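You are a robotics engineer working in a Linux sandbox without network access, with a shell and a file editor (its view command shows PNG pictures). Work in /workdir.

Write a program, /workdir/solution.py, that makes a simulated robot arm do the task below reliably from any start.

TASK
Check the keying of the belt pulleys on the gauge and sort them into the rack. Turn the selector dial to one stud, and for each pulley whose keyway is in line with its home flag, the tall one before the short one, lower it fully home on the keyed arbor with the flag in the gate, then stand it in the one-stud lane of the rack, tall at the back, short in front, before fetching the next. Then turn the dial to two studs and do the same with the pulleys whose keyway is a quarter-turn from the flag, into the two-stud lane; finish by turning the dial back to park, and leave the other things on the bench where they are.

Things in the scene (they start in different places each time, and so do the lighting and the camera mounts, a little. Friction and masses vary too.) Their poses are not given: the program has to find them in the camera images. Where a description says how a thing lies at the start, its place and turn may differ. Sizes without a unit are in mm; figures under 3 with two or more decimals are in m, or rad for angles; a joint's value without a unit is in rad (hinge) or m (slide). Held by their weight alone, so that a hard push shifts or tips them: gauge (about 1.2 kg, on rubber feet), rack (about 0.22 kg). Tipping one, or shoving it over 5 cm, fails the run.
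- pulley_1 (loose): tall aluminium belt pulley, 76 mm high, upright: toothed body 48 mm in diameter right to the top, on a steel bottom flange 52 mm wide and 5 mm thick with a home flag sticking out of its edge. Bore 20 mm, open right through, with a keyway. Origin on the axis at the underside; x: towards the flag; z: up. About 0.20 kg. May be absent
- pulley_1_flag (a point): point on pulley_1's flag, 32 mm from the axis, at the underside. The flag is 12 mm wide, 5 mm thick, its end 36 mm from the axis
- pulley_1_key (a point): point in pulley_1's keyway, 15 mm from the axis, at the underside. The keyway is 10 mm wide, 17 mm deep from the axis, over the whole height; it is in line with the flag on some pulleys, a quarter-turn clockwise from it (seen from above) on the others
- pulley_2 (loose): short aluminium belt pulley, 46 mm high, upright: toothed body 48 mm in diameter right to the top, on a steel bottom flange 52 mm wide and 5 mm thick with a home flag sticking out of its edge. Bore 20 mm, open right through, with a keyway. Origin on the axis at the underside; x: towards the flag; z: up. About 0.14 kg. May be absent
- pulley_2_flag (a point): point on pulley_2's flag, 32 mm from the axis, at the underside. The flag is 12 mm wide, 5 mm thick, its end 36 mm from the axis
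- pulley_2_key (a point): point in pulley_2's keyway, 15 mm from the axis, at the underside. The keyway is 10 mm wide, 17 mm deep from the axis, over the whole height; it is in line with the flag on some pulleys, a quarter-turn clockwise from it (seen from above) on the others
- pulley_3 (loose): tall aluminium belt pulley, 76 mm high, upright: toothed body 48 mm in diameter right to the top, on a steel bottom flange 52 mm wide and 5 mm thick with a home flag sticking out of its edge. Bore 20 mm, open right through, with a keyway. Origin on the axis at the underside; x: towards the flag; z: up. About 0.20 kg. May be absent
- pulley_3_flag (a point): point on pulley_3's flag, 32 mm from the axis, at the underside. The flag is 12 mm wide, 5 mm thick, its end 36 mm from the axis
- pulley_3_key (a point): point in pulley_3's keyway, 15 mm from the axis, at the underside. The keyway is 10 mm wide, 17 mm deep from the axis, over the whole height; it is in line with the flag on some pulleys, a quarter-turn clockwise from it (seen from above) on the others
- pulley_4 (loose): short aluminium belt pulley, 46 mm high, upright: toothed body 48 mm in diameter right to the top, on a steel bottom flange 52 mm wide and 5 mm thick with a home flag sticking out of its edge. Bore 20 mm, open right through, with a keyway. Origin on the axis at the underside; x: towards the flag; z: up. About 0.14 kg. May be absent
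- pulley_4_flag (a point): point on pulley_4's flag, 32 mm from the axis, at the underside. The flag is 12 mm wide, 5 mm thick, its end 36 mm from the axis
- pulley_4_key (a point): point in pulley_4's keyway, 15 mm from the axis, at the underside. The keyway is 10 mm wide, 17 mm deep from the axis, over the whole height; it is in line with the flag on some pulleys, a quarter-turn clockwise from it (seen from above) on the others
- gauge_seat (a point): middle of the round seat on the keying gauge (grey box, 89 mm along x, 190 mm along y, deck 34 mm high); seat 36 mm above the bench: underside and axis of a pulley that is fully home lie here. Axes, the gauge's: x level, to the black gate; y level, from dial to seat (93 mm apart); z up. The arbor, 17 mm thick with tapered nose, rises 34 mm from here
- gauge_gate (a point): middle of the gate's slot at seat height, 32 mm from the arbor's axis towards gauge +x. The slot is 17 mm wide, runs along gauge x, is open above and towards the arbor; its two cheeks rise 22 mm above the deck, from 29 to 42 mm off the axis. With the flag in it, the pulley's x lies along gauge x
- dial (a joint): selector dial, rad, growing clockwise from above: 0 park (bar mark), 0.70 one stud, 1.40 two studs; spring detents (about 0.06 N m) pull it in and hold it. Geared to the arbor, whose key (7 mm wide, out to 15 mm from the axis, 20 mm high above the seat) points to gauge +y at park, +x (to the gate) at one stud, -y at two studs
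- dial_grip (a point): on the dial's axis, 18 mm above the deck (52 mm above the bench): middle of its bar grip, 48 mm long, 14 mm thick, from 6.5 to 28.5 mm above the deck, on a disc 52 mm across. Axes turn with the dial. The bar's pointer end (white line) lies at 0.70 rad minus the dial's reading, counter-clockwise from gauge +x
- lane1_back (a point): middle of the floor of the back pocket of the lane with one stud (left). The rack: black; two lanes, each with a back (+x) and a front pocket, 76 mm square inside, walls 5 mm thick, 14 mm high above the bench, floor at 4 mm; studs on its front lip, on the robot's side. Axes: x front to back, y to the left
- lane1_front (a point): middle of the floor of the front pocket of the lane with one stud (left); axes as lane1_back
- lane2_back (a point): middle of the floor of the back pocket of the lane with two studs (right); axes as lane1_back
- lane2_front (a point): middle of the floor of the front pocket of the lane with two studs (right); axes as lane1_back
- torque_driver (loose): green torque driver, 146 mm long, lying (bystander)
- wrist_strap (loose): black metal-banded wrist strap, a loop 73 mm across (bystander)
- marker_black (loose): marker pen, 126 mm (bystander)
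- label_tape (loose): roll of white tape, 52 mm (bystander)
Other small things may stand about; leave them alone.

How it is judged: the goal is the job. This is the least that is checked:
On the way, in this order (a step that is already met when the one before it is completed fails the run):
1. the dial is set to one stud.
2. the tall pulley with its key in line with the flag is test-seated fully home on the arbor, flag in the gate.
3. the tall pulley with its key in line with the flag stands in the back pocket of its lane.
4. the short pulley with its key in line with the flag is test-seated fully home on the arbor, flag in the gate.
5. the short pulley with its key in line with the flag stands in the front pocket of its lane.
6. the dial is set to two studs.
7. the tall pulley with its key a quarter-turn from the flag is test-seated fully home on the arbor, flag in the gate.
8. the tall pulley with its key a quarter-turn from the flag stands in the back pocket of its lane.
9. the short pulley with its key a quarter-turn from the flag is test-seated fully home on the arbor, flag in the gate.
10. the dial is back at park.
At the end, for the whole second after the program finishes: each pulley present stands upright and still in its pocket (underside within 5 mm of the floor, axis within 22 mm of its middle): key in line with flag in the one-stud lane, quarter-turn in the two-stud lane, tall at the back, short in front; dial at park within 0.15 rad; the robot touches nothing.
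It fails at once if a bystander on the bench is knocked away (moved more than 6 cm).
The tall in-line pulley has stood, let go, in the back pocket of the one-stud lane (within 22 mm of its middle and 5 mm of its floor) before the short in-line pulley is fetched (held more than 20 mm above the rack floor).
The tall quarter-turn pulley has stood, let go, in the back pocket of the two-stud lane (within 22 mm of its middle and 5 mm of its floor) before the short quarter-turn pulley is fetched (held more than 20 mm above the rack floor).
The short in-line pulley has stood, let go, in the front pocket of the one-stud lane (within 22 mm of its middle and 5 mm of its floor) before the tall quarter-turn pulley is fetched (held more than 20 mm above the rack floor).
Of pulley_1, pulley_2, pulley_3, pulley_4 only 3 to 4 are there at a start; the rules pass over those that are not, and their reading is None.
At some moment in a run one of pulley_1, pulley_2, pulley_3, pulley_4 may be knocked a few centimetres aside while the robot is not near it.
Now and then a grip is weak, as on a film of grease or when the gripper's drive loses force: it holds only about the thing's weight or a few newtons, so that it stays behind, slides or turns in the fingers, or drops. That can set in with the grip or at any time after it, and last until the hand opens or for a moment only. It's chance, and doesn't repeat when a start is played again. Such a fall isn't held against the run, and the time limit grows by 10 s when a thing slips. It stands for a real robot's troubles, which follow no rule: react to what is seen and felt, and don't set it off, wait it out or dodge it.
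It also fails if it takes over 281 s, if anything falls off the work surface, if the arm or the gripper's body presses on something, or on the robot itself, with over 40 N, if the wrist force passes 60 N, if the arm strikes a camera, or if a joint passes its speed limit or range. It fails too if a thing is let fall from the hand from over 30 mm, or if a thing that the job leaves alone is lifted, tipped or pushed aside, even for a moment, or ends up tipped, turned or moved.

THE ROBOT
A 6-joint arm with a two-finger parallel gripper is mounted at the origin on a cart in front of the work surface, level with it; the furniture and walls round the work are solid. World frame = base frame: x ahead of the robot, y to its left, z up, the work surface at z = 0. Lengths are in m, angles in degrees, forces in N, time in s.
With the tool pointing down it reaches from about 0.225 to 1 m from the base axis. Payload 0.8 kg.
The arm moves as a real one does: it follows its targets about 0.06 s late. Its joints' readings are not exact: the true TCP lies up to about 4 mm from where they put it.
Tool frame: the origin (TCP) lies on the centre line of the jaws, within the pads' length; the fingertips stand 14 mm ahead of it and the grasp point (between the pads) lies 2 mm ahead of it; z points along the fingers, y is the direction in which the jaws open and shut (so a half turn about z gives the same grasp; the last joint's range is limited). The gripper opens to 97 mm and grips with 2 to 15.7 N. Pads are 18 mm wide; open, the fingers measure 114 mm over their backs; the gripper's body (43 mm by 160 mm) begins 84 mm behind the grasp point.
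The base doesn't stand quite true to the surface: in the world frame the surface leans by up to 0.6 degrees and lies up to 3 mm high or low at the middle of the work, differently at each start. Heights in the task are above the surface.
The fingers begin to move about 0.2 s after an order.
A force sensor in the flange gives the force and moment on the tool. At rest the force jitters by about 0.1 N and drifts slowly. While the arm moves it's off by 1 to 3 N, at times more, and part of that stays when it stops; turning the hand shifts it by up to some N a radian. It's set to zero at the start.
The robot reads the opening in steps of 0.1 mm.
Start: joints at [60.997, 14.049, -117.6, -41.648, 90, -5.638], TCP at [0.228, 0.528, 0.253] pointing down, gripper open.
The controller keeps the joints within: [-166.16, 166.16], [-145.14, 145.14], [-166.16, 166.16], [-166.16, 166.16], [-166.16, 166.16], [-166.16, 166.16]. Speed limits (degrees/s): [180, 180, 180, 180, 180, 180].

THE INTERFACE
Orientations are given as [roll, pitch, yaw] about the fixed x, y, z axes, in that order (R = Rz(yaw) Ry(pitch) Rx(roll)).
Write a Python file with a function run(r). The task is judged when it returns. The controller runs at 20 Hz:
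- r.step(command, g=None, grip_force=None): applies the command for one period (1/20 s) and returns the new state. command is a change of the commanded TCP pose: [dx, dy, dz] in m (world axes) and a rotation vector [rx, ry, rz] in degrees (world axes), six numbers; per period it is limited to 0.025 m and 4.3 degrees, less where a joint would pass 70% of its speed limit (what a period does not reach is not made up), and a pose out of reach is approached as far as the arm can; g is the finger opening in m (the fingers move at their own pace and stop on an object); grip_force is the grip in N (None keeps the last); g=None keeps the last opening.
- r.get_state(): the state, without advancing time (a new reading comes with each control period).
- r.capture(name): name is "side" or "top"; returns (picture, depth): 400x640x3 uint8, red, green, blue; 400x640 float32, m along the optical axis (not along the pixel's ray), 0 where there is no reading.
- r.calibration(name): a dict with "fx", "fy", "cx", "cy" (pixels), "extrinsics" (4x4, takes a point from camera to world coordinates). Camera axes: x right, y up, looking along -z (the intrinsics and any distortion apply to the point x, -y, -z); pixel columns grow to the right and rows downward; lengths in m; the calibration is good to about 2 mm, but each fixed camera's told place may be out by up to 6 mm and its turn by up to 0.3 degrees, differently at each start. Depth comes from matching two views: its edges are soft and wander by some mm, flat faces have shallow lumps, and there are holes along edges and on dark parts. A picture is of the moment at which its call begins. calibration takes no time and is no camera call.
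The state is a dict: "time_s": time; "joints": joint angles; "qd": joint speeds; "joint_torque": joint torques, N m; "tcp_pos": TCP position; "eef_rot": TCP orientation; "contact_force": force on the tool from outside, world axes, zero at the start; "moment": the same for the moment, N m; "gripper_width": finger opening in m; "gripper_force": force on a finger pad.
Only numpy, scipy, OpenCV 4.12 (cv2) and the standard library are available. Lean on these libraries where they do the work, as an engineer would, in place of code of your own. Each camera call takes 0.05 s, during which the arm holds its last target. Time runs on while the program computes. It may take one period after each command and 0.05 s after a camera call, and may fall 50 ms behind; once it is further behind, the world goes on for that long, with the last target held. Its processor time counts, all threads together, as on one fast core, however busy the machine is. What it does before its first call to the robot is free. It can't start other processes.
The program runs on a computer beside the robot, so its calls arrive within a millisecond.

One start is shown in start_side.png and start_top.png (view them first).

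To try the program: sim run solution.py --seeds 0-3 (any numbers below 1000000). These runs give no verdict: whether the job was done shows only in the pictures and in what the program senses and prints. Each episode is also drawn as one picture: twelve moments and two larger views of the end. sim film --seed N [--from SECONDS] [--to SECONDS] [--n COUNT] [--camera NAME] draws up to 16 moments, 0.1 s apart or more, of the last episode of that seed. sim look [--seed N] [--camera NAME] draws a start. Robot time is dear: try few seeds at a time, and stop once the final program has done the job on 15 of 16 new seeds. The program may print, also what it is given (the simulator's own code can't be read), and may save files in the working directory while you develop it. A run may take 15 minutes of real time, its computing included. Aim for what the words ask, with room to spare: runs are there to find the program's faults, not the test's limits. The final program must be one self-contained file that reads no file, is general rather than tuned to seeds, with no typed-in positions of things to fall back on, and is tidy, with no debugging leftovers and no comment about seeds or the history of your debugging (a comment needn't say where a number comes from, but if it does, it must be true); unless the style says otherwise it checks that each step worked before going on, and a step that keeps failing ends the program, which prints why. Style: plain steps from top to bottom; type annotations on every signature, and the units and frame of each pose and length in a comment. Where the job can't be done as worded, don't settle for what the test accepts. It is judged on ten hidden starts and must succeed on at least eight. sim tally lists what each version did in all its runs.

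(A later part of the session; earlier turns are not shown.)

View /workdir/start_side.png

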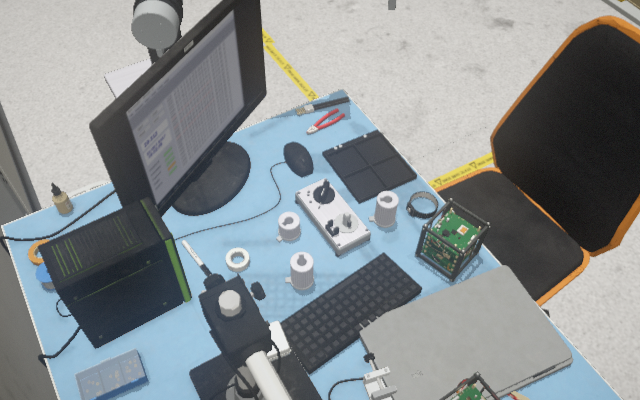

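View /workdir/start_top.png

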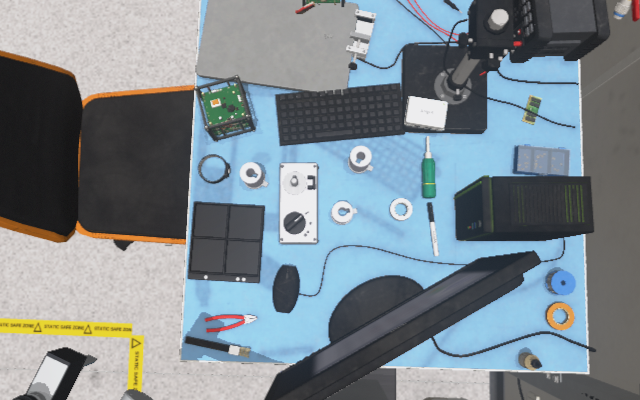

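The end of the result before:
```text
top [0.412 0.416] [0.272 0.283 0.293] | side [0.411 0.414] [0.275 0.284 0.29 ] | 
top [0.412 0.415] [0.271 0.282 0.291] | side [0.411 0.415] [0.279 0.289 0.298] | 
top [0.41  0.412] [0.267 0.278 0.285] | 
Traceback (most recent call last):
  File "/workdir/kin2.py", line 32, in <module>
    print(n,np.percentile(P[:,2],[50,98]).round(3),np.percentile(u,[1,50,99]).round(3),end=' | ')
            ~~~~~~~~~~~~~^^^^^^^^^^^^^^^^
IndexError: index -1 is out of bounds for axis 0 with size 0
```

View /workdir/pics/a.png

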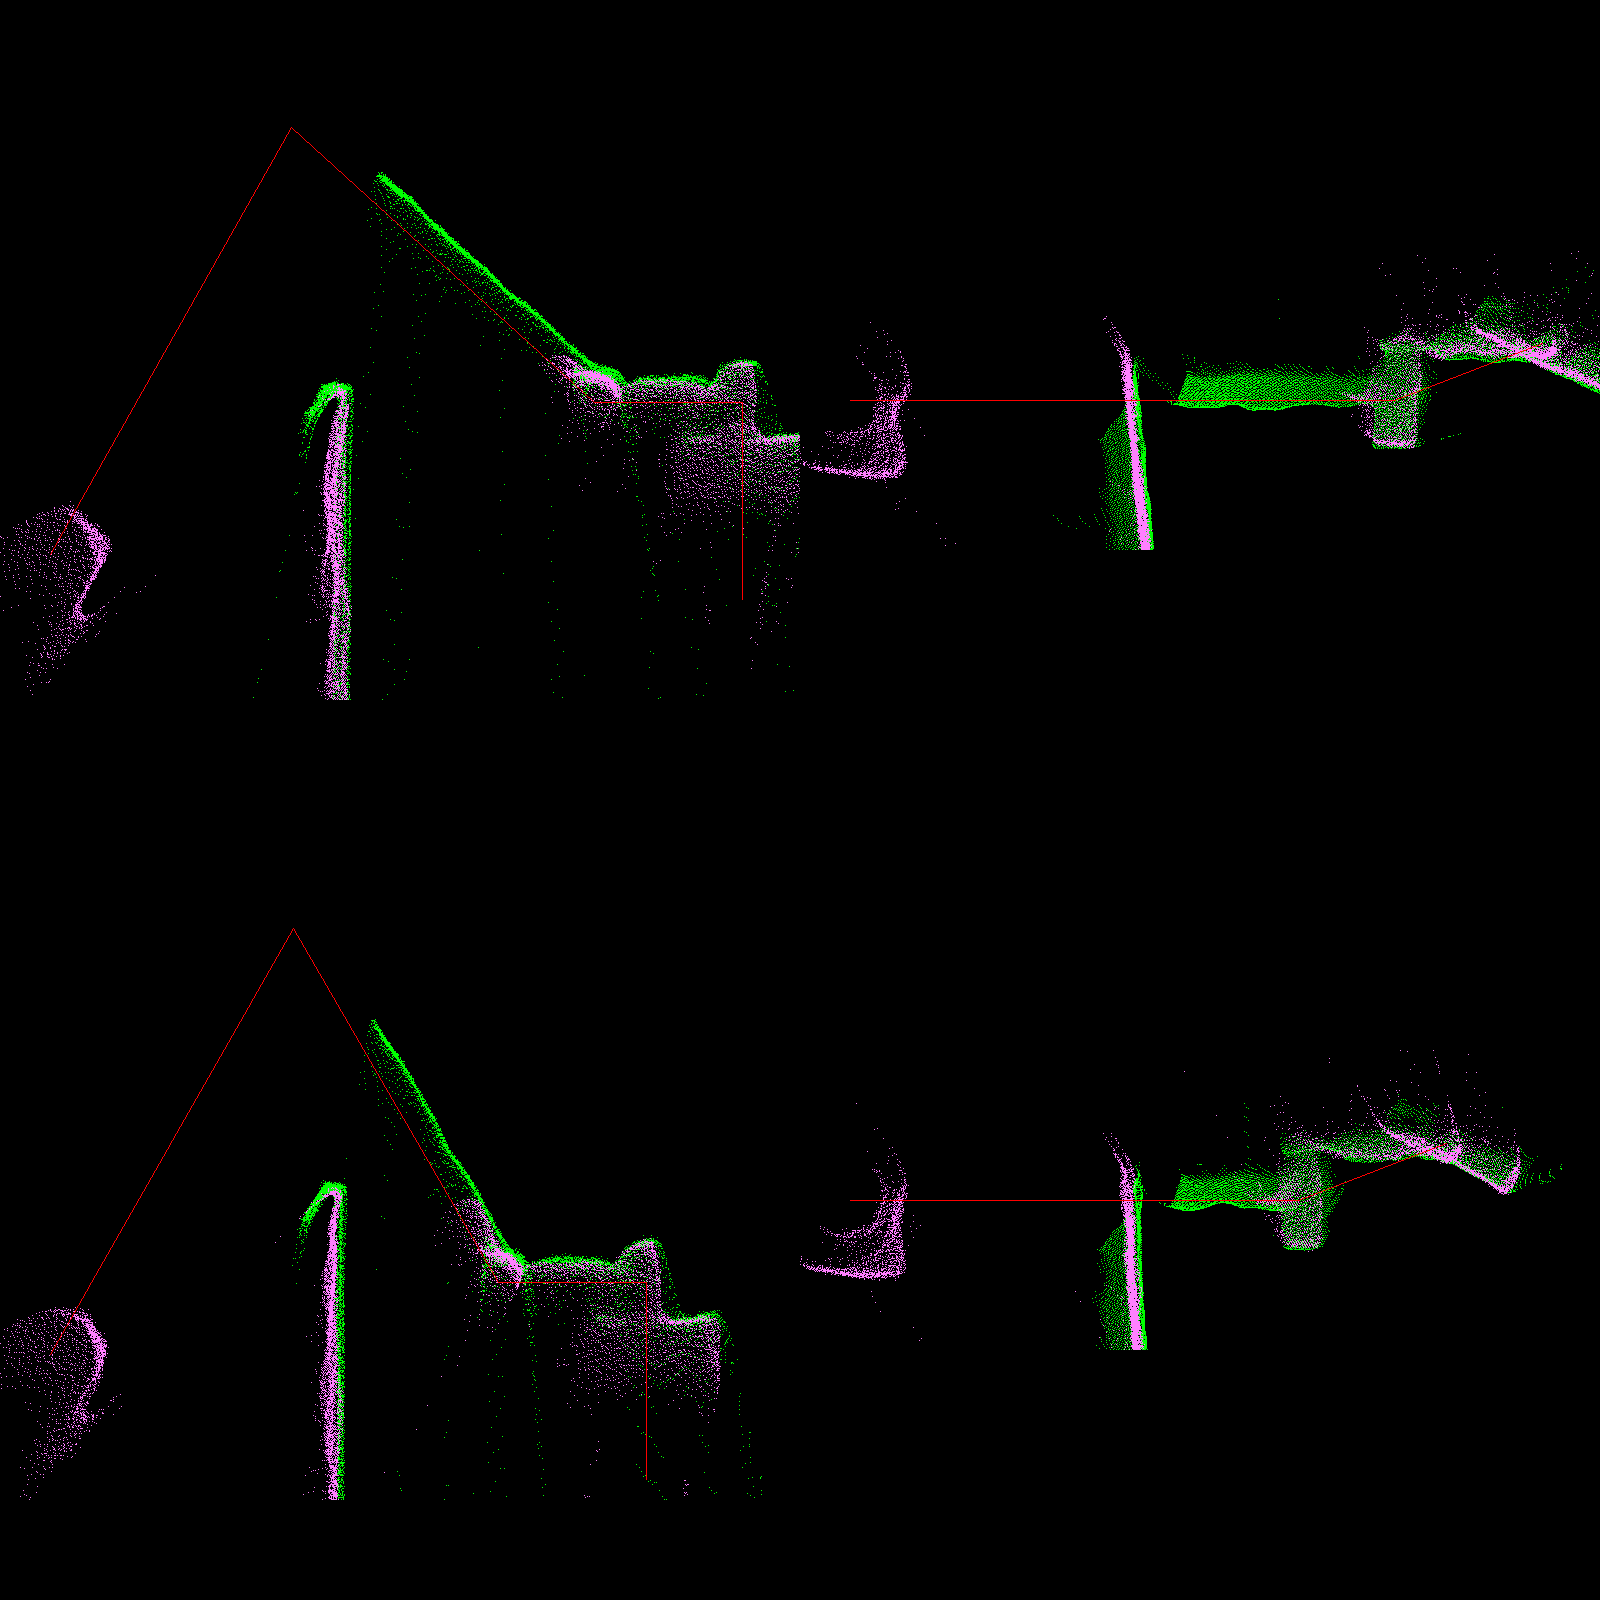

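```bash
cd /workdir; cat > kin3.py <<'E'
import numpy as np
from scipy.spatial.transform import Rotation as Ro
ys=np.linspace(.16,-.28,100); edge=np.stack([(0.296-.49*ys)/.87,ys],1)
pts=np.array([[*e,z] for e in edge for z in np.arange(.1,.416,.005)])
def clear(p,lean):
    az=np.arctan2(p[1],p[0]); tz=np.array([-np.sin(lean)*np.cos(az),-np.sin(lean)*np.sin(az),-np.cos(lean)])
    w=p-.19711*tz; q1=np.arctan2(w[1],w[0])-np.arcsin(.05648/np.hypot(*w[:2]))
    er=np.array([np.cos(q1),np.sin(q1),0]); et=np.array([-er[1],er[0],0])
    l=np.cross(tz,et); l/=np.linalg.norm(l); l*=np.sign(l@er)
    j4=w-.05648*et-.14755*l; r,z=j4@er,j4[2]-.2455; d=np.hypot(r,z)
    a=np.arctan2(z,r)+np.arccos((.49055**2+d*d-.40893**2)/(2*.49055*d))
    el=er*.49055*np.cos(a)+[0,0,.2455+.49055*np.sin(a)]
    u=(j4-el)/.40893; n=np.cross(u,et); Q=pts-el
    dd=np.stack([np.maximum(np.abs(Q@u-.2)-.23,0),np.maximum(np.abs(Q@et-.012)-.025,0),np.maximum(np.abs(Q@n)-.023,0)])
    return np.linalg.norm(dd,axis=0).min()
for lean in (0,10,20):
    print('lean',lean,'   y=',np.arange(.3,-.16,-.05).round(2))
    for x in np.arange(.72,.42,-.03):
        print(round(x,2),[int(1000*clear(np.array([x,y,.04]),np.radians(lean))) for y in np.arange(.3,-.16,-.05)])
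E
python3 kin3.py
```

```text
lean 0    y= [ 0.3   0.25  0.2   0.15  0.1   0.05  0.   -0.05 -0.1  -0.15]
0.72 [121, 113, 103, 91, 78, 64, 49, 34, 18, 3]
0.69 [117, 107, 95, 82, 68, 53, 37, 21, 5, 0]
0.66 [111, 99, 86, 71, 56, 40, 24, 7, 0, 0]
0.63 [102, 89, 75, 59, 43, 26, 9, 0, 0, 0]
0.6 [92, 78, 62, 46, 28, 11, 0, 0, 0, 0]
0.57 [81, 65, 49, 31, 14, 0, 0, 0, 0, 0]
0.54 [69, 52, 34, 16, 0, 0, 0, 0, 0, 0]
0.51 [55, 38, 19, 1, 0, 0, 0, 0, 0, 15]
0.48 [42, 23, 5, 0, 0, 0, 0, 6, 23, 40]
0.45 [27, 8, 0, 0, 0, 0, 15, 32, 49, 64]
lean 10    y= [ 0.3   0.25  0.2   0.15  0.1   0.05  0.   -0.05 -0.1  -0.15]
0.72 [127, 122, 113, 103, 91, 78, 64, 49, 34, 18]
0.69 [126, 118, 108, 96, 83, 69, 54, 38, 22, 5]
0.66 [122, 112, 101, 87, 73, 57, 41, 25, 8, 0]
0.63 [116, 104, 91, 76, 61, 44, 28, 10, 0, 0]
0.6 [107, 94, 80, 64, 47, 30, 12, 0, 0, 0]
0.57 [97, 83, 67, 50, 32, 14, 0, 0, 0, 0]
0.54 [86, 70, 53, 35, 17, 0, 0, 0, 0, 0]
0.51 [73, 56, 38, 19, 0, 0, 0, 0, 0, 0]
0.48 [60, 42, 22, 3, 0, 0, 0, 0, 0, 14]
0.45 [45, 26, 6, 0, 0, 0, 0, 2, 21, 39]
lean 20    y= [ 0.3   0.25  0.2   0.15  0.1   0.05  0.   -0.05 -0.1  -0.15]
0.72 [128, 125, 120, 112, 102, 91, 77, 63, 48, 32]
0.69 [131, 126, 119, 109, 97, 84, 70, 54, 38, 22]
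0.66 [130, 124, 114, 103, 89, 75, 59, 43, 26, 9]
0.63 [127, 118, 107, 94, 80, 64, 47, 30, 13, 0]
0.6 [122, 111, 98, 84, 68, 51, 33, 16, 0, 0]
0.57 [114, 102, 87, 71, 54, 37, 18, 1, 0, 0]
0.54 [105, 91, 75, 58, 40, 21, 2, 0, 0, 0]
0.51 [94, 78, 61, 43, 24, 4, 0, 0, 0, 0]
0.48 [82, 65, 46, 27, 7, 0, 0, 0, 0, 0]
0.45 [68, 50, 31, 10, 0, 0, 0, 0, 0, 13]
```

```bash
cd /workdir; cat > p0.py <<'E'
import numpy as np,pickle,cv2,glob
fs=sorted(glob.glob('data/g_*.pkl'))
def world(dep,cal):
    v,u=np.mgrid[:400,:640]
    P=np.stack([(u-cal['cx'])/cal['fx']*dep,-(v-cal['cy'])/cal['fy']*dep,-dep],-1)
    E=cal['extrinsics'];return P@E[:3,:3].T+E[:3,3]
def rect(im,cal,x0,x1,y0,y1,z,res):
    X,Y=np.meshgrid(np.arange(x1,x0,-res),np.arange(y1,y0,-res),indexing='ij')
    P=np.stack([X,Y,X*0+z],-1); E=cal['extrinsics']; C=(P-E[:3,3])@E[:3,:3]
    return cv2.remap(im,(cal['cx']+cal['fx']*C[...,0]/-C[...,2]).astype('f4'),(cal['cy']+cal['fy']*C[...,1]/C[...,2]).astype('f4'),cv2.INTER_CUBIC)
for f in fs:
    d=pickle.load(open(f,'rb'))
    for n in('top','side'):
        im=d[n][0][0].astype(int); dep=np.median([b for a,b in d[n]],0);W=world(dep,d[n+'_cal'])
        m=(im[...,2]-im[...,0]>25)&(np.abs(W[...,2])<.03)&(dep>0)
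        m=cv2.erode(m.astype('u1'),np.ones((7,7)))>0
        P=W[m]; A=np.c_[P[:,0]-.6,P[:,1]-.1,np.ones(len(P))]; c=np.linalg.lstsq(A,P[:,2],rcond=None)[0]
        print(n,len(P),np.degrees(c[:2]).round(2),round(c[2]*1000,1),round((A@c-P[:,2]).std()*1000,1),np.median(im[m],0),end=' | ')
    print()
o=[]
for k in (0,11):
    d=pickle.load(open(fs[k],'rb'))
    o.append(np.hstack([rect(np.mean([a for a,b in d[n]],0).astype('u1'),d[n+'_cal'],.40,.76,-.12,.4,.04,.0005) for n in ('top','side')]))
cv2.imwrite('pics/a.png',np.vstack(o)[...,::-1])
E
python3 p0.py
```

View /workdir/pics/a.png

```text
top 42908 [-0.12  0.27] 0.8 2.7 [161. 213. 236.] | side 29599 [-0.18  0.41] -1.9 3.3 [156. 192. 214.] | 
top 41464 [-0.57  0.13] -2.1 3.0 [161. 210. 230.] | side 28941 [-0.58 -0.1 ] -2.3 2.6 [158. 192. 209.] | 
top 41779 [ 0.51 -0.13] -3.5 3.2 [156. 207. 235.] | side 29495 [ 0.55 -0.17] -8.2 2.8 [158. 194. 215.] | 
top 41293 [0.23 0.43] -0.8 4.0 [163. 214. 236.] | side 27866 [0.34 0.63] -6.1 2.6 [154. 191. 213.] | 
top 43710 [-0.53 -0.12] -1.6 3.0 [179. 229. 245.] | side 29600 [-0.48  0.03] 7.1 2.4 [172. 208. 229.] | 
top 41436 [-0.03  0.42] -3.1 3.3 [176. 223. 241.] | side 27027 [0.06 0.58] 2.1 2.5 [175. 208. 226.] | 
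top 43184 [-0.34 -0.05] 1.8 2.7 [152. 203. 233.] | side 29982 [-0.19  0.01] 4.1 2.5 [171. 208. 234.] | 
top 42475 [0.54 0.42] -3.8 4.3 [148. 198. 229.] | side 28280 [0.22 0.43] 3.3 2.5 [161. 199. 221.] | 
top 42311 [-0.32 -0.25] -6.2 3.5 [168. 219. 241.] | side 30197 [-0.52  0.02] -5.0 2.8 [163. 199. 221.] | 
top 41113 [-0.32 -0.  ] 1.6 2.8 [184. 227. 241.] | side 29700 [-0.24 -0.29] 2.5 2.5 [171. 203. 219.] | 
top 41097 [-0.47  0.4 ] -2.9 4.0 [165. 214. 236.] | side 26952 [-0.59  0.28] -5.8 2.7 [155. 188. 204.] | 
top 43820 [ 0.   -0.24] 2.1 2.6 [155. 205. 233.] | side 27642 [ 0.23 -0.09] 1.8 2.4 [152. 186. 208.] | 
top 42422 [-0.23  0.16] 6.7 2.6 [156. 209. 235.] | side 29109 [-0.6   0.16] 6.4 2.4 [156. 193. 215.] | 
top 40887 [ 0.58 -0.13] 4.0 2.7 [165. 219. 241.] | side 28513 [ 0.3  -0.37] 5.0 2.3 [159. 197. 220.] |
```

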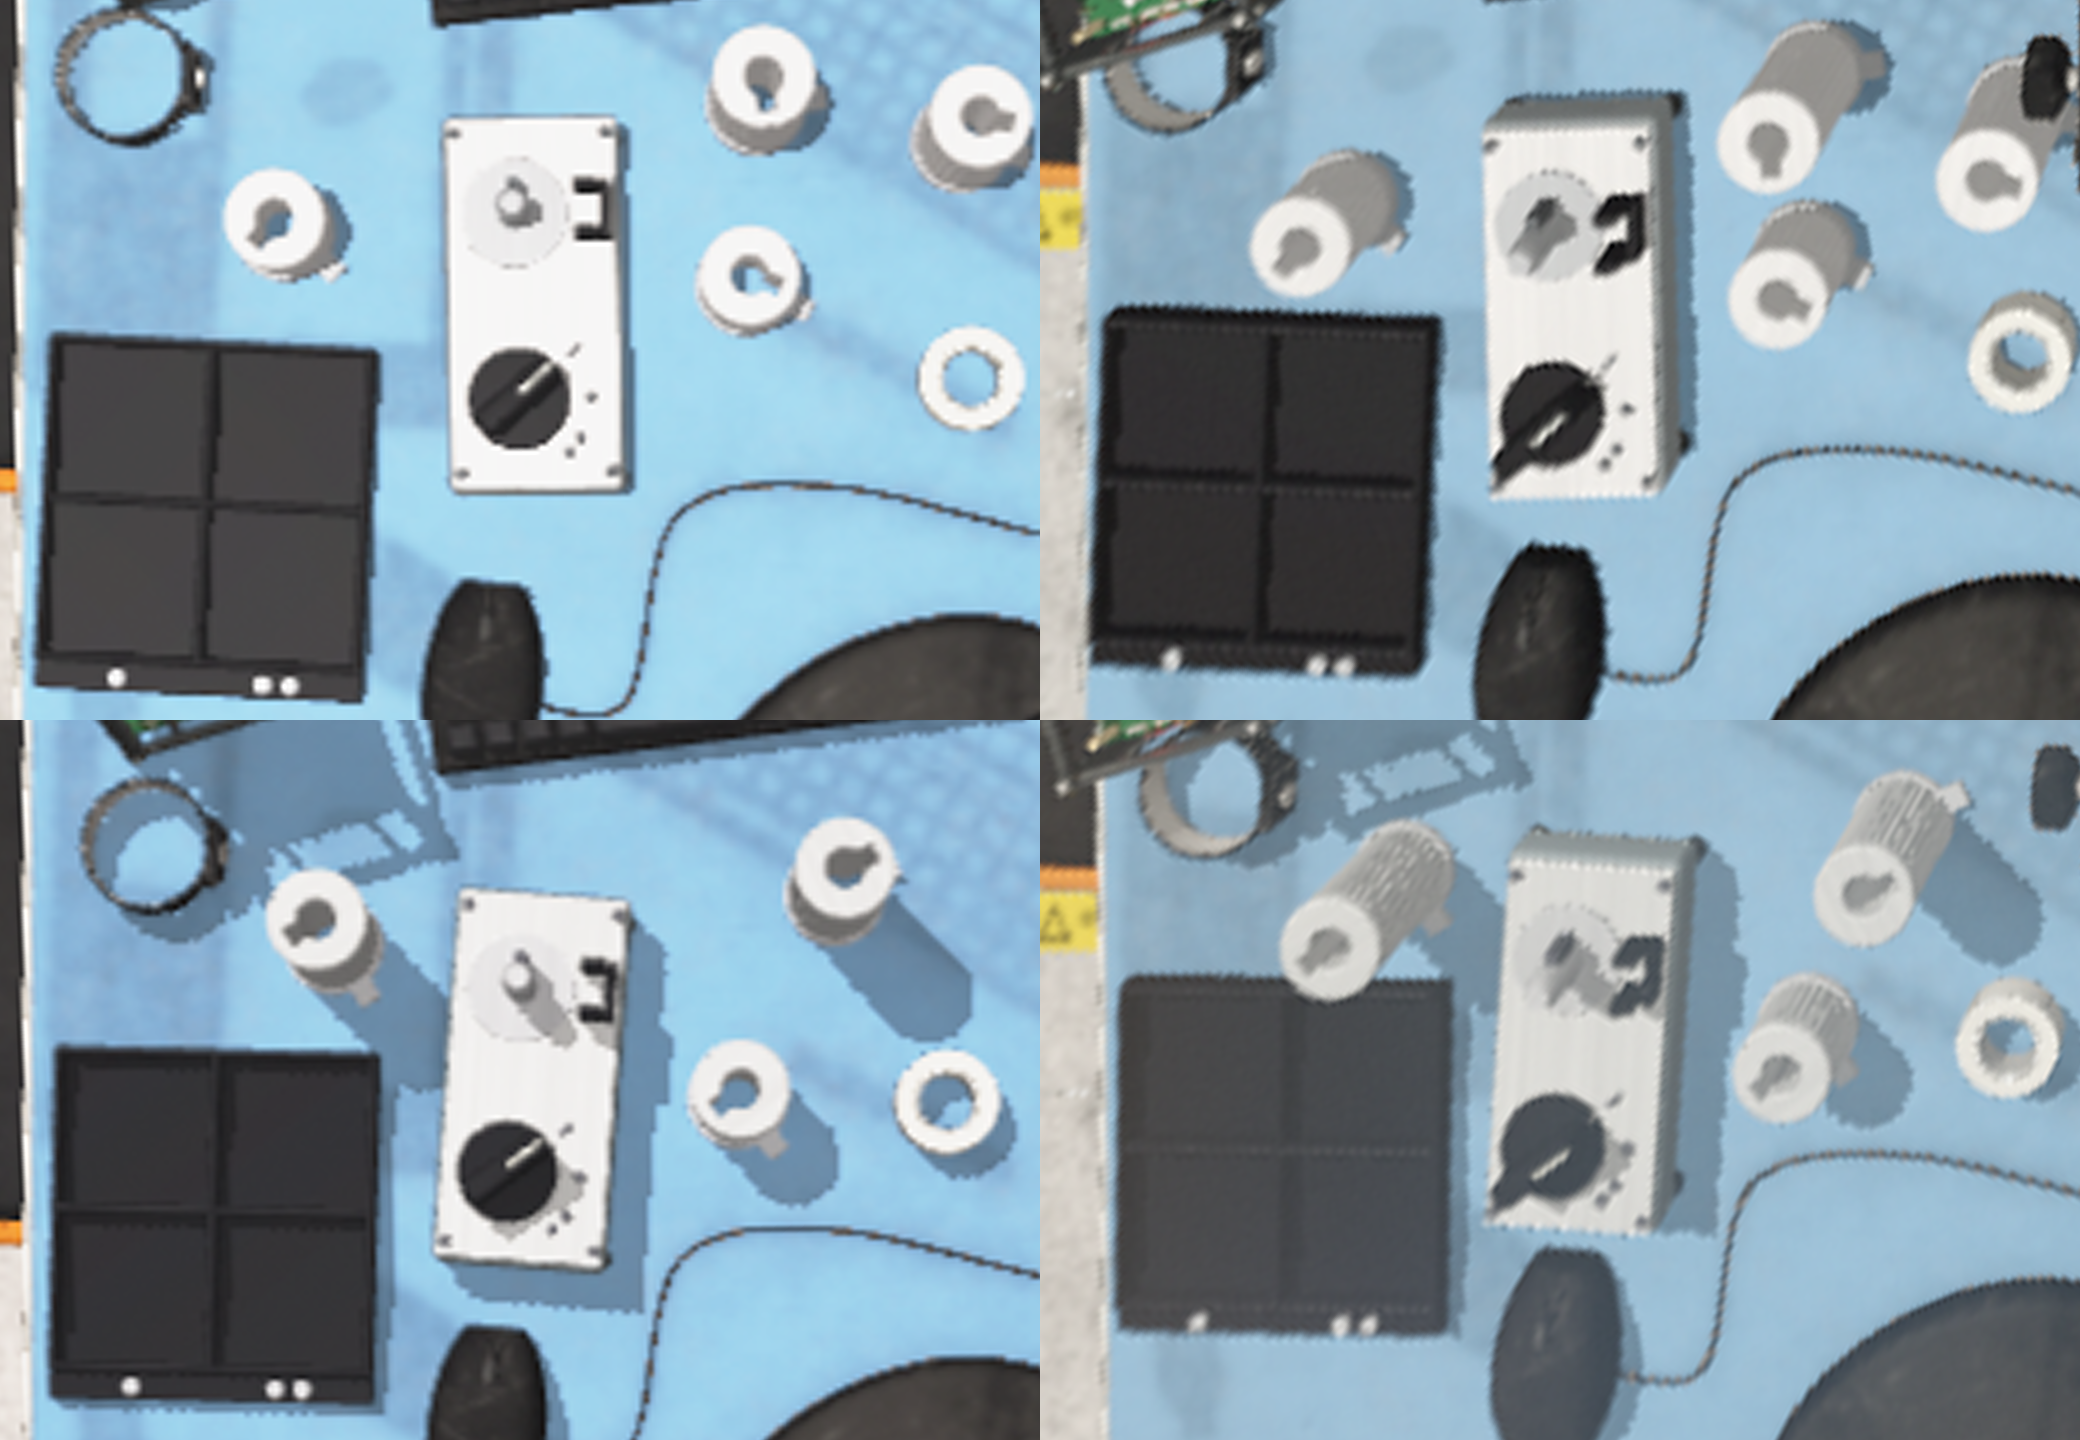

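```bash
cd /workdir; cat > part1.py <<'E'
"""Check the keying of the belt pulleys on the gauge and sort them into the rack.

Units: metres, radians, newtons, seconds, unless a comment says otherwise.
Frames:
  world - the robot's base frame, as its joint readings give it.
  bench - z = 0 on the work surface, x and y as the top camera sees them. Every pose is in
          this frame unless a comment says otherwise; Arm maps it to the world frame.
A "pose" is (x, y, yaw): a place on the bench and a turn, counter-clockwise from above.
"""
from __future__ import annotations

from dataclasses import dataclass
from typing import Any, Callable

import cv2
import numpy as np
from scipy.ndimage import gaussian_filter, map_coordinates, maximum_filter
from scipy.optimize import least_squares, linear_sum_assignment
from scipy.spatial import cKDTree
from scipy.spatial.transform import Rotation

Array = np.ndarray

# Pulley, m, own frame (origin on the axis at the underside, x towards the flag).
TALL, SHORT = 0.076, 0.046
BODY_R, FLANGE_R, BORE_R = 0.024, 0.026, 0.010
KEYWAY_HALF, KEYWAY_END = 0.005, 0.017
FLAG_HALF, FLAG_END, FLAG_TOP = 0.006, 0.036, 0.005

# Gauge, m, own frame (origin on the arbor's axis, x to the gate); heights above the bench.
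DECK_BOX = (-0.036, 0.053, -0.1415, 0.0485)  # x from, x to, y from, y to
DECK_Z, SEAT_Z, KEY_TOP_Z, ARBOR_TOP_Z = 0.034, 0.036, 0.056, 0.070
DIAL_XY = np.array([0.0, -0.093])
DISC_R, DISC_Z = 0.026, 0.038
BAR_LENGTH, BAR_THICKNESS, BAR_TOP_Z = 0.048, 0.014, 0.0625
PARK, ONE_STUD, TWO_STUDS = 0.0, 0.70, 1.40  # dial readings, rad, clockwise

# Rack, m, own frame (origin between the four pockets, x to the back); heights above the bench.
RACK_BOX = (-0.0995, 0.0835, -0.0835, 0.0835)  # x from, x to, y from, y to
STUDS_XY = np.array([[-0.0915, 0.0405], [-0.0915, -0.0335], [-0.0915, -0.0475]])
POCKET_OFFSET, FLOOR_Z, WALL_Z = 0.0405, 0.004, 0.014


class Failure(Exception):
    """A step that cannot be done; the message says why."""


# ---------------------------------------------------------------- plane geometry

def wrap(angle: Any) -> Any:
    """The angle(s), rad, brought into [-pi, pi)."""
    return (angle + np.pi) % (2 * np.pi) - np.pi


def heading(angle: Any) -> Array:
    """Unit vector(s) in the xy plane at the angle(s), rad."""
    return np.stack([np.cos(angle), np.sin(angle)], -1)


def turned(xy: Array, angle: float) -> Array:
    """Points (..., 2) turned counter-clockwise about the origin by the angle, rad."""
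    c, s = np.cos(angle), np.sin(angle)
    return xy @ np.array([[c, s], [-s, c]])


def to_bench(pose: Array, xy: Array) -> Array:
    """Points (..., 2), m, from the frame of a thing at this pose to the bench frame."""
    return turned(xy, pose[2]) + pose[:2]


def to_local(pose: Array, xy: Array) -> Array:
    """Points (..., 2), m, from the bench frame to the frame of a thing at this pose."""
    return turned(xy - pose[:2], -pose[2])


def at_height(xy: Array, z: Any) -> Array:
    """Points (..., 2) given the height(s) z, m."""
    return np.concatenate([xy, np.broadcast_to(z, xy.shape[:-1])[..., None]], -1)


def grid(centre: Array, half: float, pitch: float) -> Array:
    """Square grid (n, n, 2) of points round a centre; all in m."""
    ticks = np.arange(-round(half / pitch), round(half / pitch) + 1) * pitch
    return np.stack(np.meshgrid(ticks, ticks, indexing="ij"), -1) + centre


def in_box(xy: Array, box: tuple[float, ...], grow: float = 0.0) -> Array:
    """Which points lie in the box (x from, x to, y from, y to) grown by `grow`; m, one frame."""
    x, y = xy[..., 0], xy[..., 1]
    return (x > box[0] - grow) & (x < box[1] + grow) & (y > box[2] - grow) & (y < box[3] + grow)


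# An outline has rows (x, y, z, nx, ny): a point, m, in the thing's own frame, and the
# direction from the bright side of the edge to the dark side.

def arc(centre: Array, radius: float, z: float, sign: int, gap: float = 0.0) -> Array:
    """Outline of a circle, bright inside if sign is +1, left open within `gap` rad of +x."""
    out = heading(np.linspace(gap, 2 * np.pi - gap, int(radius * 2500), endpoint=gap > 0))
    return np.c_[at_height(centre + radius * out, z), sign * out]


def segment(start: tuple[float, float], end: tuple[float, float], z: float) -> Array:
    """Outline of a straight edge that is bright on its left."""
    along = np.subtract(end, start)
    length = np.linalg.norm(along)
    xy = np.linspace(start, end, int(np.clip(length / 0.001, 3, 40)))
    return np.c_[at_height(xy, z), np.tile(turned(along / length, -np.pi / 2), (len(xy), 1))]


def box_outline(box: tuple[float, ...], z: float, sign: int) -> Array:
    """Outline of a box's top, bright inside if sign is +1."""
    corners = [(box[0], box[2]), (box[1], box[2]), (box[1], box[3]), (box[0], box[3])][::sign]
    return np.vstack([segment(corners[i - 1], corners[i], z) for i in range(4)])


def face_outline(z: float) -> Array:
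    """Outline of a pulley's top face at height z, m, with the keyway towards +x."""
    near, far, half = BORE_R + 0.0005, KEYWAY_END - 0.0015, KEYWAY_HALF
    return np.vstack([arc(np.zeros(2), BODY_R, z, 1), arc(np.zeros(2), BORE_R, z, -1, 0.8),
                      segment((near, half), (far, half), z),
                      segment((far, -half), (near, -half), z)])


# ---------------------------------------------------------------- cameras

class Camera:
    """A fixed camera, its latest pictures, and its pose in the bench frame."""

    def __init__(self, robot: Any, name: str) -> None:
        self.robot, self.name = robot, name
        told = robot.calibration(name)
        self.focal = np.array([told["fx"], -told["fy"]])  # pixels
        self.centre = np.array([told["cx"], told["cy"]])  # pixels
        self.pose = np.array(told["extrinsics"], float)  # 4x4, camera to bench once levelled
        self.capture()
        self.levelling = self.find_bench()  # 4x4, bench to world
        self.pose = np.linalg.inv(self.levelling) @ self.pose
        self.capture()

    def capture(self) -> None:
        """Average two pictures and turn the depth into one point per pixel (NaN in holes)."""
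        pictures, depths = zip(*[self.robot.capture(self.name) for _ in range(2)])
        colour = np.mean(pictures, 0, dtype=np.float32)
        self.red = colour[..., 0]
        self.blueness = (colour[..., 2] - self.red) / (colour[..., 2] + 20)
        first, second = depths
        self.depth = np.where((first > 0) & (second > 0), (first + second) / 2, np.nan)
        pixels = np.indices(first.shape)[::-1].transpose(1, 2, 0)
        rays = at_height((pixels - self.centre) / self.focal, -1.0)
        self.points = (rays * self.depth[..., None]) @ self.pose[:3, :3].T + self.pose[:3, 3]

    def find_bench(self) -> Array:
        """Fit a plane to the blue mat; return the 4x4 that takes z = 0 onto it."""
        mat = (self.blueness > 0.12) & (np.abs(self.points[..., 2]) < 0.03)
        points = self.points[cv2.erode(mat.astype(np.uint8), np.ones((7, 7))) > 0]
        if len(points) < 2000:
            raise Failure(f"the {self.name} camera does not see the bench")
        self.mat_red = float(np.median(self.red[mat]))
        self.mat_blueness = float(np.median(self.blueness[mat]))
        middle = points.mean(0)
        slope = np.linalg.lstsq((points - middle)[:, :2], (points - middle)[:, 2], rcond=None)[0]
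        frame = np.eye(4)
        frame[:3, :3] = Rotation.from_rotvec([slope[1], -slope[0], 0.0]).as_matrix()
        frame[:3, 3] = middle - frame[:3, :3] @ at_height(middle[:2], 0.0)
        return frame

    def sample(self, image: Array, points: Array) -> Array:
        """The image's values where these points (..., 3), m, appear."""
        local = (points - self.pose[:3, 3]) @ self.pose[:3, :3]
        pixels = local[..., :2] / -local[..., 2:] * self.focal + self.centre
        return map_coordinates(image, [pixels[..., 1], pixels[..., 0]], np.float32, order=1)

    def along_ray(self, point: Array, z: Any) -> Array:
        """The xy, m, at which the line of sight through a point passes the height(s) z."""
        eye = self.pose[:3, 3]
        return eye[:2] + np.multiply.outer((z - eye[2]) / (point[2] - eye[2]), point[:2] - eye[:2])

    def profiles(self, outline: Array, pose: Array, steps: Array) -> Array:
        """Brightness across an outline at this pose, at `steps`, m, from each of its points."""
        xy = outline[:, None, :2] + steps[:, None] * outline[:, None, 3:]
        return self.sample(self.red, at_height(to_bench(pose, xy), outline[:, 2:3]))

    def contrast(self, outline: Array, pose: Array) -> float:
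        """How well an outline at this pose lies on edges in the picture, from -1 to 1."""
        bright, dark = self.profiles(outline, pose, np.array([-0.002, 0.002])).T
        return float(np.tanh((bright - dark) / 40).mean())

    def fit(self, outline: Array, pose: Array, reaches: tuple[float, ...]) -> Array:
        """Move a pose until its outline lies on the edges found within each reach, m, in turn."""
        for reach in reaches:
            steps = np.arange(-reach, reach + 1e-6, 0.0005)
            fall = np.maximum(-np.diff(self.profiles(outline, pose, steps)), 0)
            strength = np.sqrt(np.clip(fall.sum(1) / 50, 0, 1))
            offset = (fall ** 2 @ (steps[1:] - 0.00025)) / ((fall ** 2).sum(1) + 1e-6)
            edges = to_bench(pose, outline[:, :2] + offset[:, None] * outline[:, 3:])

            def misfit(trial: Array) -> Array:
                return strength * ((to_local(trial, edges) - outline[:, :2]) * outline[:, 3:]).sum(1)

            pose = least_squares(misfit, pose, loss="soft_l1", f_scale=0.0007, gtol=1e-12,
                                 x_scale=[1, 1, 30], max_nfev=8).x
        return pose

    def search(self, mask: Array, z: float, weights: Callable[[Array], Array]) -> Array:
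        """Pose at which a pattern of weights (own frame, m) best covers a mask, at height z."""
        seen = self.points[np.abs(self.points[..., 2]) < 0.01, :2]
        area = grid(np.median(seen, 0), 0.6, 0.004)
        flat = self.sample(mask.astype(np.float32), at_height(area, z))
        patch = grid(np.zeros(2), 0.172, 0.004)
        best, pose = -np.inf, np.zeros(3)
        for yaw in np.radians(np.arange(-180, 180, 5)):
            score = cv2.filter2D(flat, -1, weights(turned(patch, -yaw)).astype(np.float32))
            if score.max() > best:
                best, pose = score.max(), np.r_[area.reshape(-1, 2)[score.argmax()], yaw]
        return pose

    def heights(self) -> Array:
        """Height of each pixel above the bench, m, with holes filled from their neighbours."""
        z = self.points[..., 2]
        return np.where(np.isnan(z), maximum_filter(np.nan_to_num(z, nan=-1.0), 5), z)

    def pale(self) -> Array:
        """Which pixels show something bright and colourless."""
        return (self.red > self.mat_red + 15) & (self.blueness < self.mat_blueness / 2)


# ---------------------------------------------------------------- the scene

DECK_OUTLINE = box_outline(DECK_BOX, DECK_Z, 1)
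GAUGE_OUTLINE = np.vstack([DECK_OUTLINE, arc(DIAL_XY, DISC_R, DISC_Z, -1)])
RACK_OUTLINE = box_outline(RACK_BOX, WALL_Z - 0.004, -1)


@dataclass
class Pulley:
    height: float  # m, TALL or SHORT
    xy: Array  # m, of the axis
    base: float  # m, of the underside above the bench
    key: float  # rad, direction of the keyway
    quarter: bool = False  # the keyway is a quarter-turn clockwise from the flag
    seen: bool = True  # it stood upright at the last look

    @property
    def flag(self) -> float:
        """Direction of the flag, rad."""
        return self.key + self.quarter * np.pi / 2

    def __str__(self) -> str:
        size = "tall" if self.height == TALL else "short"
        return f"the {size} {'quarter-turn' if self.quarter else 'in-line'} pulley"


class Scene:
    """What the cameras show while the arm is out of the way."""

    def __init__(self, robot: Any) -> None:
        self.top, self.side = Camera(robot, "top"), Camera(robot, "side")
        self.gauge = self.find_gauge()  # pose
        self.rack = self.find_rack()  # pose
        self.align_side_camera()
        self.dial = self.read_dial()  # rad
        self.pulleys = self.find_pulleys()
        self.classify_pulleys()

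    def update(self) -> None:
        """Look again, keeping track of which pulley is which."""
        self.top.capture()
        self.side.capture()
        self.gauge = self.top.fit(GAUGE_OUTLINE, self.gauge, (0.006, 0.003, 0.003))
        self.rack = self.top.fit(RACK_OUTLINE, self.rack, (0.008, 0.004))
        self.dial = self.read_dial()
        found = self.find_pulleys()
        for height in (TALL, SHORT):
            old = [p for p in self.pulleys if p.height == height]
            new = [p for p in found if p.height == height]
            moved = np.array([[np.linalg.norm(a.xy - b.xy) for b in new] for a in old])
            for pulley in old:
                pulley.seen = False
            for i, j in zip(*linear_sum_assignment(np.sqrt(moved.reshape(len(old), len(new))))):
                old[i].xy, old[i].base, old[i].key = new[j].xy, new[j].base, new[j].key
                old[i].seen = True

    def find_gauge(self) -> Array:
        """Pose of the gauge: a pale box of the deck's height with a dark disc on it."""
        def weights(xy: Array) -> Array:
            disc = np.linalg.norm(xy - DIAL_XY, axis=-1) < DISC_R
            return 2.0 * (in_box(xy, DECK_BOX) & ~disc) - in_box(xy, DECK_BOX, 0.016) - disc

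        deck = self.top.pale() & (np.abs(self.top.heights() - DECK_Z) < 0.022)
        pose = self.top.search(deck, DECK_Z, weights)
        pose = self.top.fit(GAUGE_OUTLINE, pose, (0.008, 0.005, 0.003, 0.003))
        if self.top.contrast(GAUGE_OUTLINE, pose) < 0.5:
            raise Failure("the gauge was not found")
        return pose

    def find_rack(self) -> Array:
        """Pose of the rack: a low dark box with three bright studs along its front."""
        def weights(xy: Array) -> Array:
            studs = np.linalg.norm(xy[..., None, :] - STUDS_XY, axis=-1).min(-1) < 0.005
            return 3.0 * in_box(xy, RACK_BOX) - 2.0 * in_box(xy, RACK_BOX, 0.012) - 8.0 * studs

        tray = (self.top.red < 0.6 * self.top.mat_red) & (np.abs(self.top.heights() - 0.006) < 0.016)
        pose = self.top.search(tray, WALL_Z, weights)
        pose = self.top.fit(RACK_OUTLINE, pose, (0.010, 0.006, 0.004))
        if self.top.contrast(RACK_OUTLINE, pose) < 0.5:
            raise Failure("the rack was not found")
        return pose

    def align_side_camera(self) -> None:
        """Shift the side camera so that it sees the gauge's deck where the top camera does."""
        trials = at_height(grid(self.gauge[:2], 0.024, 0.003).reshape(-1, 2), self.gauge[2])
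        pose = max(trials, key=lambda trial: self.side.contrast(DECK_OUTLINE, trial))
        pose = self.side.fit(DECK_OUTLINE, pose, (0.004, 0.003))
        self.side.pose[:2, 3] += self.gauge[:2] - pose[:2]

    def read_dial(self) -> float:
        """The dial's reading, rad, from the white line on its bar."""
        readings = np.arange(-0.5, 1.9, 0.01)
        lines = heading(ONE_STUD - readings)[:, None] * np.linspace(0.008, 0.019, 12)[:, None]
        points = at_height(to_bench(self.gauge, DIAL_XY + lines), BAR_TOP_Z)
        brightness = self.top.sample(self.top.red, points).mean(1)
        return float(readings[gaussian_filter(brightness, 8).argmax()])

    def find_pulleys(self) -> list[Pulley]:
        """Every upright pulley: a pale ring that stands well above the bench or the deck."""
        top, heights = self.top, self.top.heights()
        pixels = np.indices(heights.shape)[::-1].transpose(1, 2, 0)
        on_gauge = in_box(to_local(self.gauge, top.points[..., :2]), DECK_BOX, 0.008)
        raised = top.pale() & (heights > 0.027 + DECK_Z * on_gauge) & (heights < 0.16)
        area = grid(self.gauge[:2], 0.4, 0.002)
        radius = np.linalg.norm(grid(np.zeros(2), 0.036, 0.002), axis=-1)
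        ring, moat = (radius > 0.012) & (radius < 0.022), (radius > 0.029) & (radius < 0.036)
        score = cv2.filter2D(top.sample(raised.astype(np.float32), at_height(area, TALL)), -1,
                             (ring / ring.sum() - moat / moat.sum()).astype(np.float32))
        pulleys: list[Pulley] = []
        for xy in area[(score > 0.4) & (score == maximum_filter(score, 19))]:
            face = xy + 0.017 * heading(np.linspace(0, 2 * np.pi, 40))
            z = np.percentile(top.sample(heights, at_height(face, TALL)), 65)
            pulley = self.measure_pulley(top.along_ray(at_height(xy, TALL), z), z)
            if pulley and all(np.linalg.norm(pulley.xy - p.xy) > BODY_R for p in pulleys):
                pulleys.append(pulley)
        return pulleys

    def measure_pulley(self, xy: Array, z: float) -> Pulley | None:
        """Fit a top face near (xy, z), m, in both cameras; None if there is no such face."""
        top, side = self.top, self.side
        rings = np.vstack([arc(np.zeros(2), BODY_R, z, 1), arc(np.zeros(2), BORE_R, z, -1)])
        trials = at_height(grid(xy, 0.008, 0.002).reshape(-1, 2), 0.0)
        xy = max(trials, key=lambda trial: top.contrast(rings, trial))[:2]
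        angles = np.radians(np.arange(0, 360, 4))
        spokes = xy + heading(angles)[:, None] * np.linspace(0.012, 0.016, 5)[:, None]
        brightness = top.sample(top.red, at_height(spokes, z)).mean(1)
        key = angles[gaussian_filter(brightness, 3, mode="wrap").argmin()]
        pose = top.fit(face_outline(z), np.r_[xy, key], (0.003, 0.003, 0.003))
        if top.contrast(face_outline(z), pose) < 0.35:
            return None

        # The face's height is where the top camera's line of sight meets it in the side camera.
        face = at_height(pose[:2], z)
        z = max(z + np.arange(-0.012, 0.018, 0.001), key=lambda trial: side.contrast(
            face_outline(trial), np.r_[top.along_ray(face, trial), pose[2]]))
        xy = top.along_ray(face, z)
        support = self.support(xy)
        on_arbor = np.linalg.norm(xy - self.gauge[:2]) < BORE_R
        bases = (SEAT_Z, KEY_TOP_Z) if on_arbor else (support,)
        height, base = min(((h, b) for h in (TALL, SHORT) for b in bases),
                           key=lambda option: abs(sum(option) - z))
        self.dbg = (z - height - base, top.contrast(face_outline(face[2]), pose), z - face[2])
        if abs(height + base - z) > 0.012:
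            return None
        pose = np.r_[top.along_ray(face, height + base), pose[2]]
        other = side.fit(face_outline(height + base), pose, (0.003, 0.003))
        agree = side.contrast(face_outline(height + base), other) > 0.5
        key = pose[2] + agree * np.clip(wrap(other[2] - pose[2]), -0.2, 0.2) / 2
        p = Pulley(height, pose[:2], base, float(wrap(key)))
        p.dbg = self.dbg + (other - pose, side.contrast(face_outline(height + base), other))
        return p

    def support(self, xy: Array) -> float:
        """Height, m, of the surface that a pulley at xy would stand on."""
        if in_box(to_local(self.gauge, xy), DECK_BOX):
            return DECK_Z
        return FLOOR_Z if in_box(to_local(self.rack, xy), RACK_BOX) else 0.0

    def flag_match(self, pulley: Pulley, angles: Array) -> Array:
        """For each direction, rad, how much better the pictures fit with the flag there than bare."""
        z = pulley.base + FLAG_TOP
        area = grid(pulley.xy, 0.046, 0.001)
        match = np.zeros(len(angles))
        for camera in (self.top, self.side):
            points = at_height(area, z)
            grey = np.clip(1 - camera.sample(camera.blueness, points) / camera.mat_blueness, 0, 1)
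            grey *= camera.sample(camera.red, points) > 0.55 * camera.mat_red
            # The body hides the band of this plane from its foot to behind its top.
            behind = camera.along_ray(at_height(pulley.xy, pulley.base + pulley.height), z) - pulley.xy
            share = np.clip((area - pulley.xy) @ behind / (behind @ behind), 0, 1)
            body = np.linalg.norm(area - pulley.xy - share[..., None] * behind, axis=-1) < FLANGE_R
            bare = gaussian_filter(body.astype(np.float32), 2.0)
            visible = camera.sample(camera.heights(), points) < pulley.base + pulley.height + 0.02
            for i, angle in enumerate(angles):
                flag = in_box(turned(area - pulley.xy, -angle), (0, FLAG_END, -FLAG_HALF, FLAG_HALF))
                model = gaussian_filter((body | flag).astype(np.float32), 2.0)
                match[i] += (((grey - bare) ** 2 - (grey - model) ** 2) * visible).sum()
        return match

    def classify_pulleys(self) -> None:
        """Tell the in-line pulleys from the quarter-turn ones; two of one height always differ."""
        if not 3 <= len(self.pulleys) <= 4:
            raise Failure(f"{len(self.pulleys)} pulleys were found instead of 3 or 4")
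        for height in (TALL, SHORT):
            group = [p for p in self.pulleys if p.height == height]
            if len(group) > 2:
                raise Failure("three pulleys seem to have the same height")
            match = [self.flag_match(p, p.key + np.array([0, np.pi / 2])) for p in group]
            for i, kind in zip(*linear_sum_assignment(match, maximize=True)):
                group[i].quarter = bool(kind)

E
cat > dev.py <<'E'
import pickle,glob,time,sys,numpy as np,cv2
from part1 import *
np.set_printoptions(suppress=True,linewidth=200)
class Fake:
    def __init__(s,d): s.d=d; s.k=0
    def calibration(s,n): return s.d[n+'_cal']
    def capture(s,n): s.k+=1; return s.d[n][s.k%len(s.d[n])]
if __name__=='__main__':
  for i,f in enumerate(sorted(glob.glob('data/g_*.pkl'))):
    t=time.process_time(); S=Scene(Fake(pickle.load(open(f,'rb')))); t1=time.process_time(); S.update(); t2=time.process_time()
    print(i,'t',round(t1-t,2),round(t2-t1,2),'dial',to_bench(S.gauge,DIAL_XY).round(3),np.degrees(S.gauge[2]).round(1),round(S.dial,2),round(S.top.contrast(GAUGE_OUTLINE,S.gauge),2),'rack',S.rack[:2].round(3),np.degrees(S.rack[2]).round(1),round(S.top.contrast(RACK_OUTLINE,S.rack),2))
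    for p in S.pulleys:
        a=np.radians(np.arange(-10,10.1,.5)); m=S.flag_match(p,p.flag+a)
        print('    ',p.height,p.quarter,p.xy.round(3),'flag',round(np.degrees(wrap(p.flag))),'dz',round(p.dbg[0]*1000,1),round(p.dbg[2]*1000,1),'con',round(p.dbg[1],2),round(p.dbg[4],2),'side',(p.dbg[3]*[1000,1000,57.3]).round(1),'match',S.flag_match(p,p.key+np.array([0,np.pi/2])).round(),'flagfit',np.degrees(a[m.argmax()]).round(1))
E
python3 dev.py
```

```text
0 t 7.44 0.88 dial [0.561 0.141] -89.1 -0.04 0.62 rack [0.51  0.301] -2.8 0.91
     0.046 False [0.622 0.025] flag -115 dz 2.8 10.0 con 0.92 0.92 side [-2.2  0.3  2.2] match [ 201. -111.] flagfit 2.0
     0.046 True [0.649 0.262] flag -130 dz 4.2 7.0 con 0.94 0.93 side [-2.9  0.5  5.9] match [-64. 210.] flagfit 0.5
     0.076 False [ 0.695 -0.085] flag -101 dz 1.2 8.0 con 0.95 0.94 side [-1.   0.3 -4.9] match [ 70. -31.] flagfit -2.0
     0.076 True [0.714 0.021] flag -81 dz 2.1 12.0 con 0.96 0.93 side [-1.7  0.1 -6.2] match [-77. 167.] flagfit -3.0
1 t 6.77 0.95 dial [0.566 0.137] -87.0 -0.04 0.51 rack [0.486 0.305] -0.6 0.93
     0.076 True [ 0.574 -0.008] flag -128 dz 4.0 12.0 con 0.95 0.87 side [-3.3 -0.1  0. ] match [-75. 194.] flagfit -2.0
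     0.046 False [0.638 0.299] flag -99 dz 3.5 10.0 con 0.97 0.86 side [-2.7  0.1 -1. ] match [ 220. -138.] flagfit -1.5
     0.046 True [0.697 0.026] flag -48 dz 4.0 11.0 con 0.95 0.84 side [-3.  -0.1 -1.2] match [-128.  102.] flagfit -2.0
     0.076 False [ 0.699 -0.067] flag -78 dz 3.7 13.0 con 0.97 0.88 side [-3.1 -0.2 -0.7] match [  9. -99.] flagfit -2.0
Traceback (most recent call last):
  File "/workdir/dev.py", line 10, in <module>
    t=time.process_time(); S=Scene(Fake(pickle.load(open(f,'rb')))); t1=time.process_time(); S.update(); t2=time.process_time()
                             ~~~~~^^^^^^^^^^^^^^^^^^^^^^^^^^^^^^^^^
  File "/workdir/part1.py", line 258, in __init__
    self.gauge = self.find_gauge()  # pose
                 ~~~~~~~~~~~~~~~^^
  File "/workdir/part1.py", line 293, in find_gauge
    raise Failure("the gauge was not found")
part1.Failure: the gauge was not found
```

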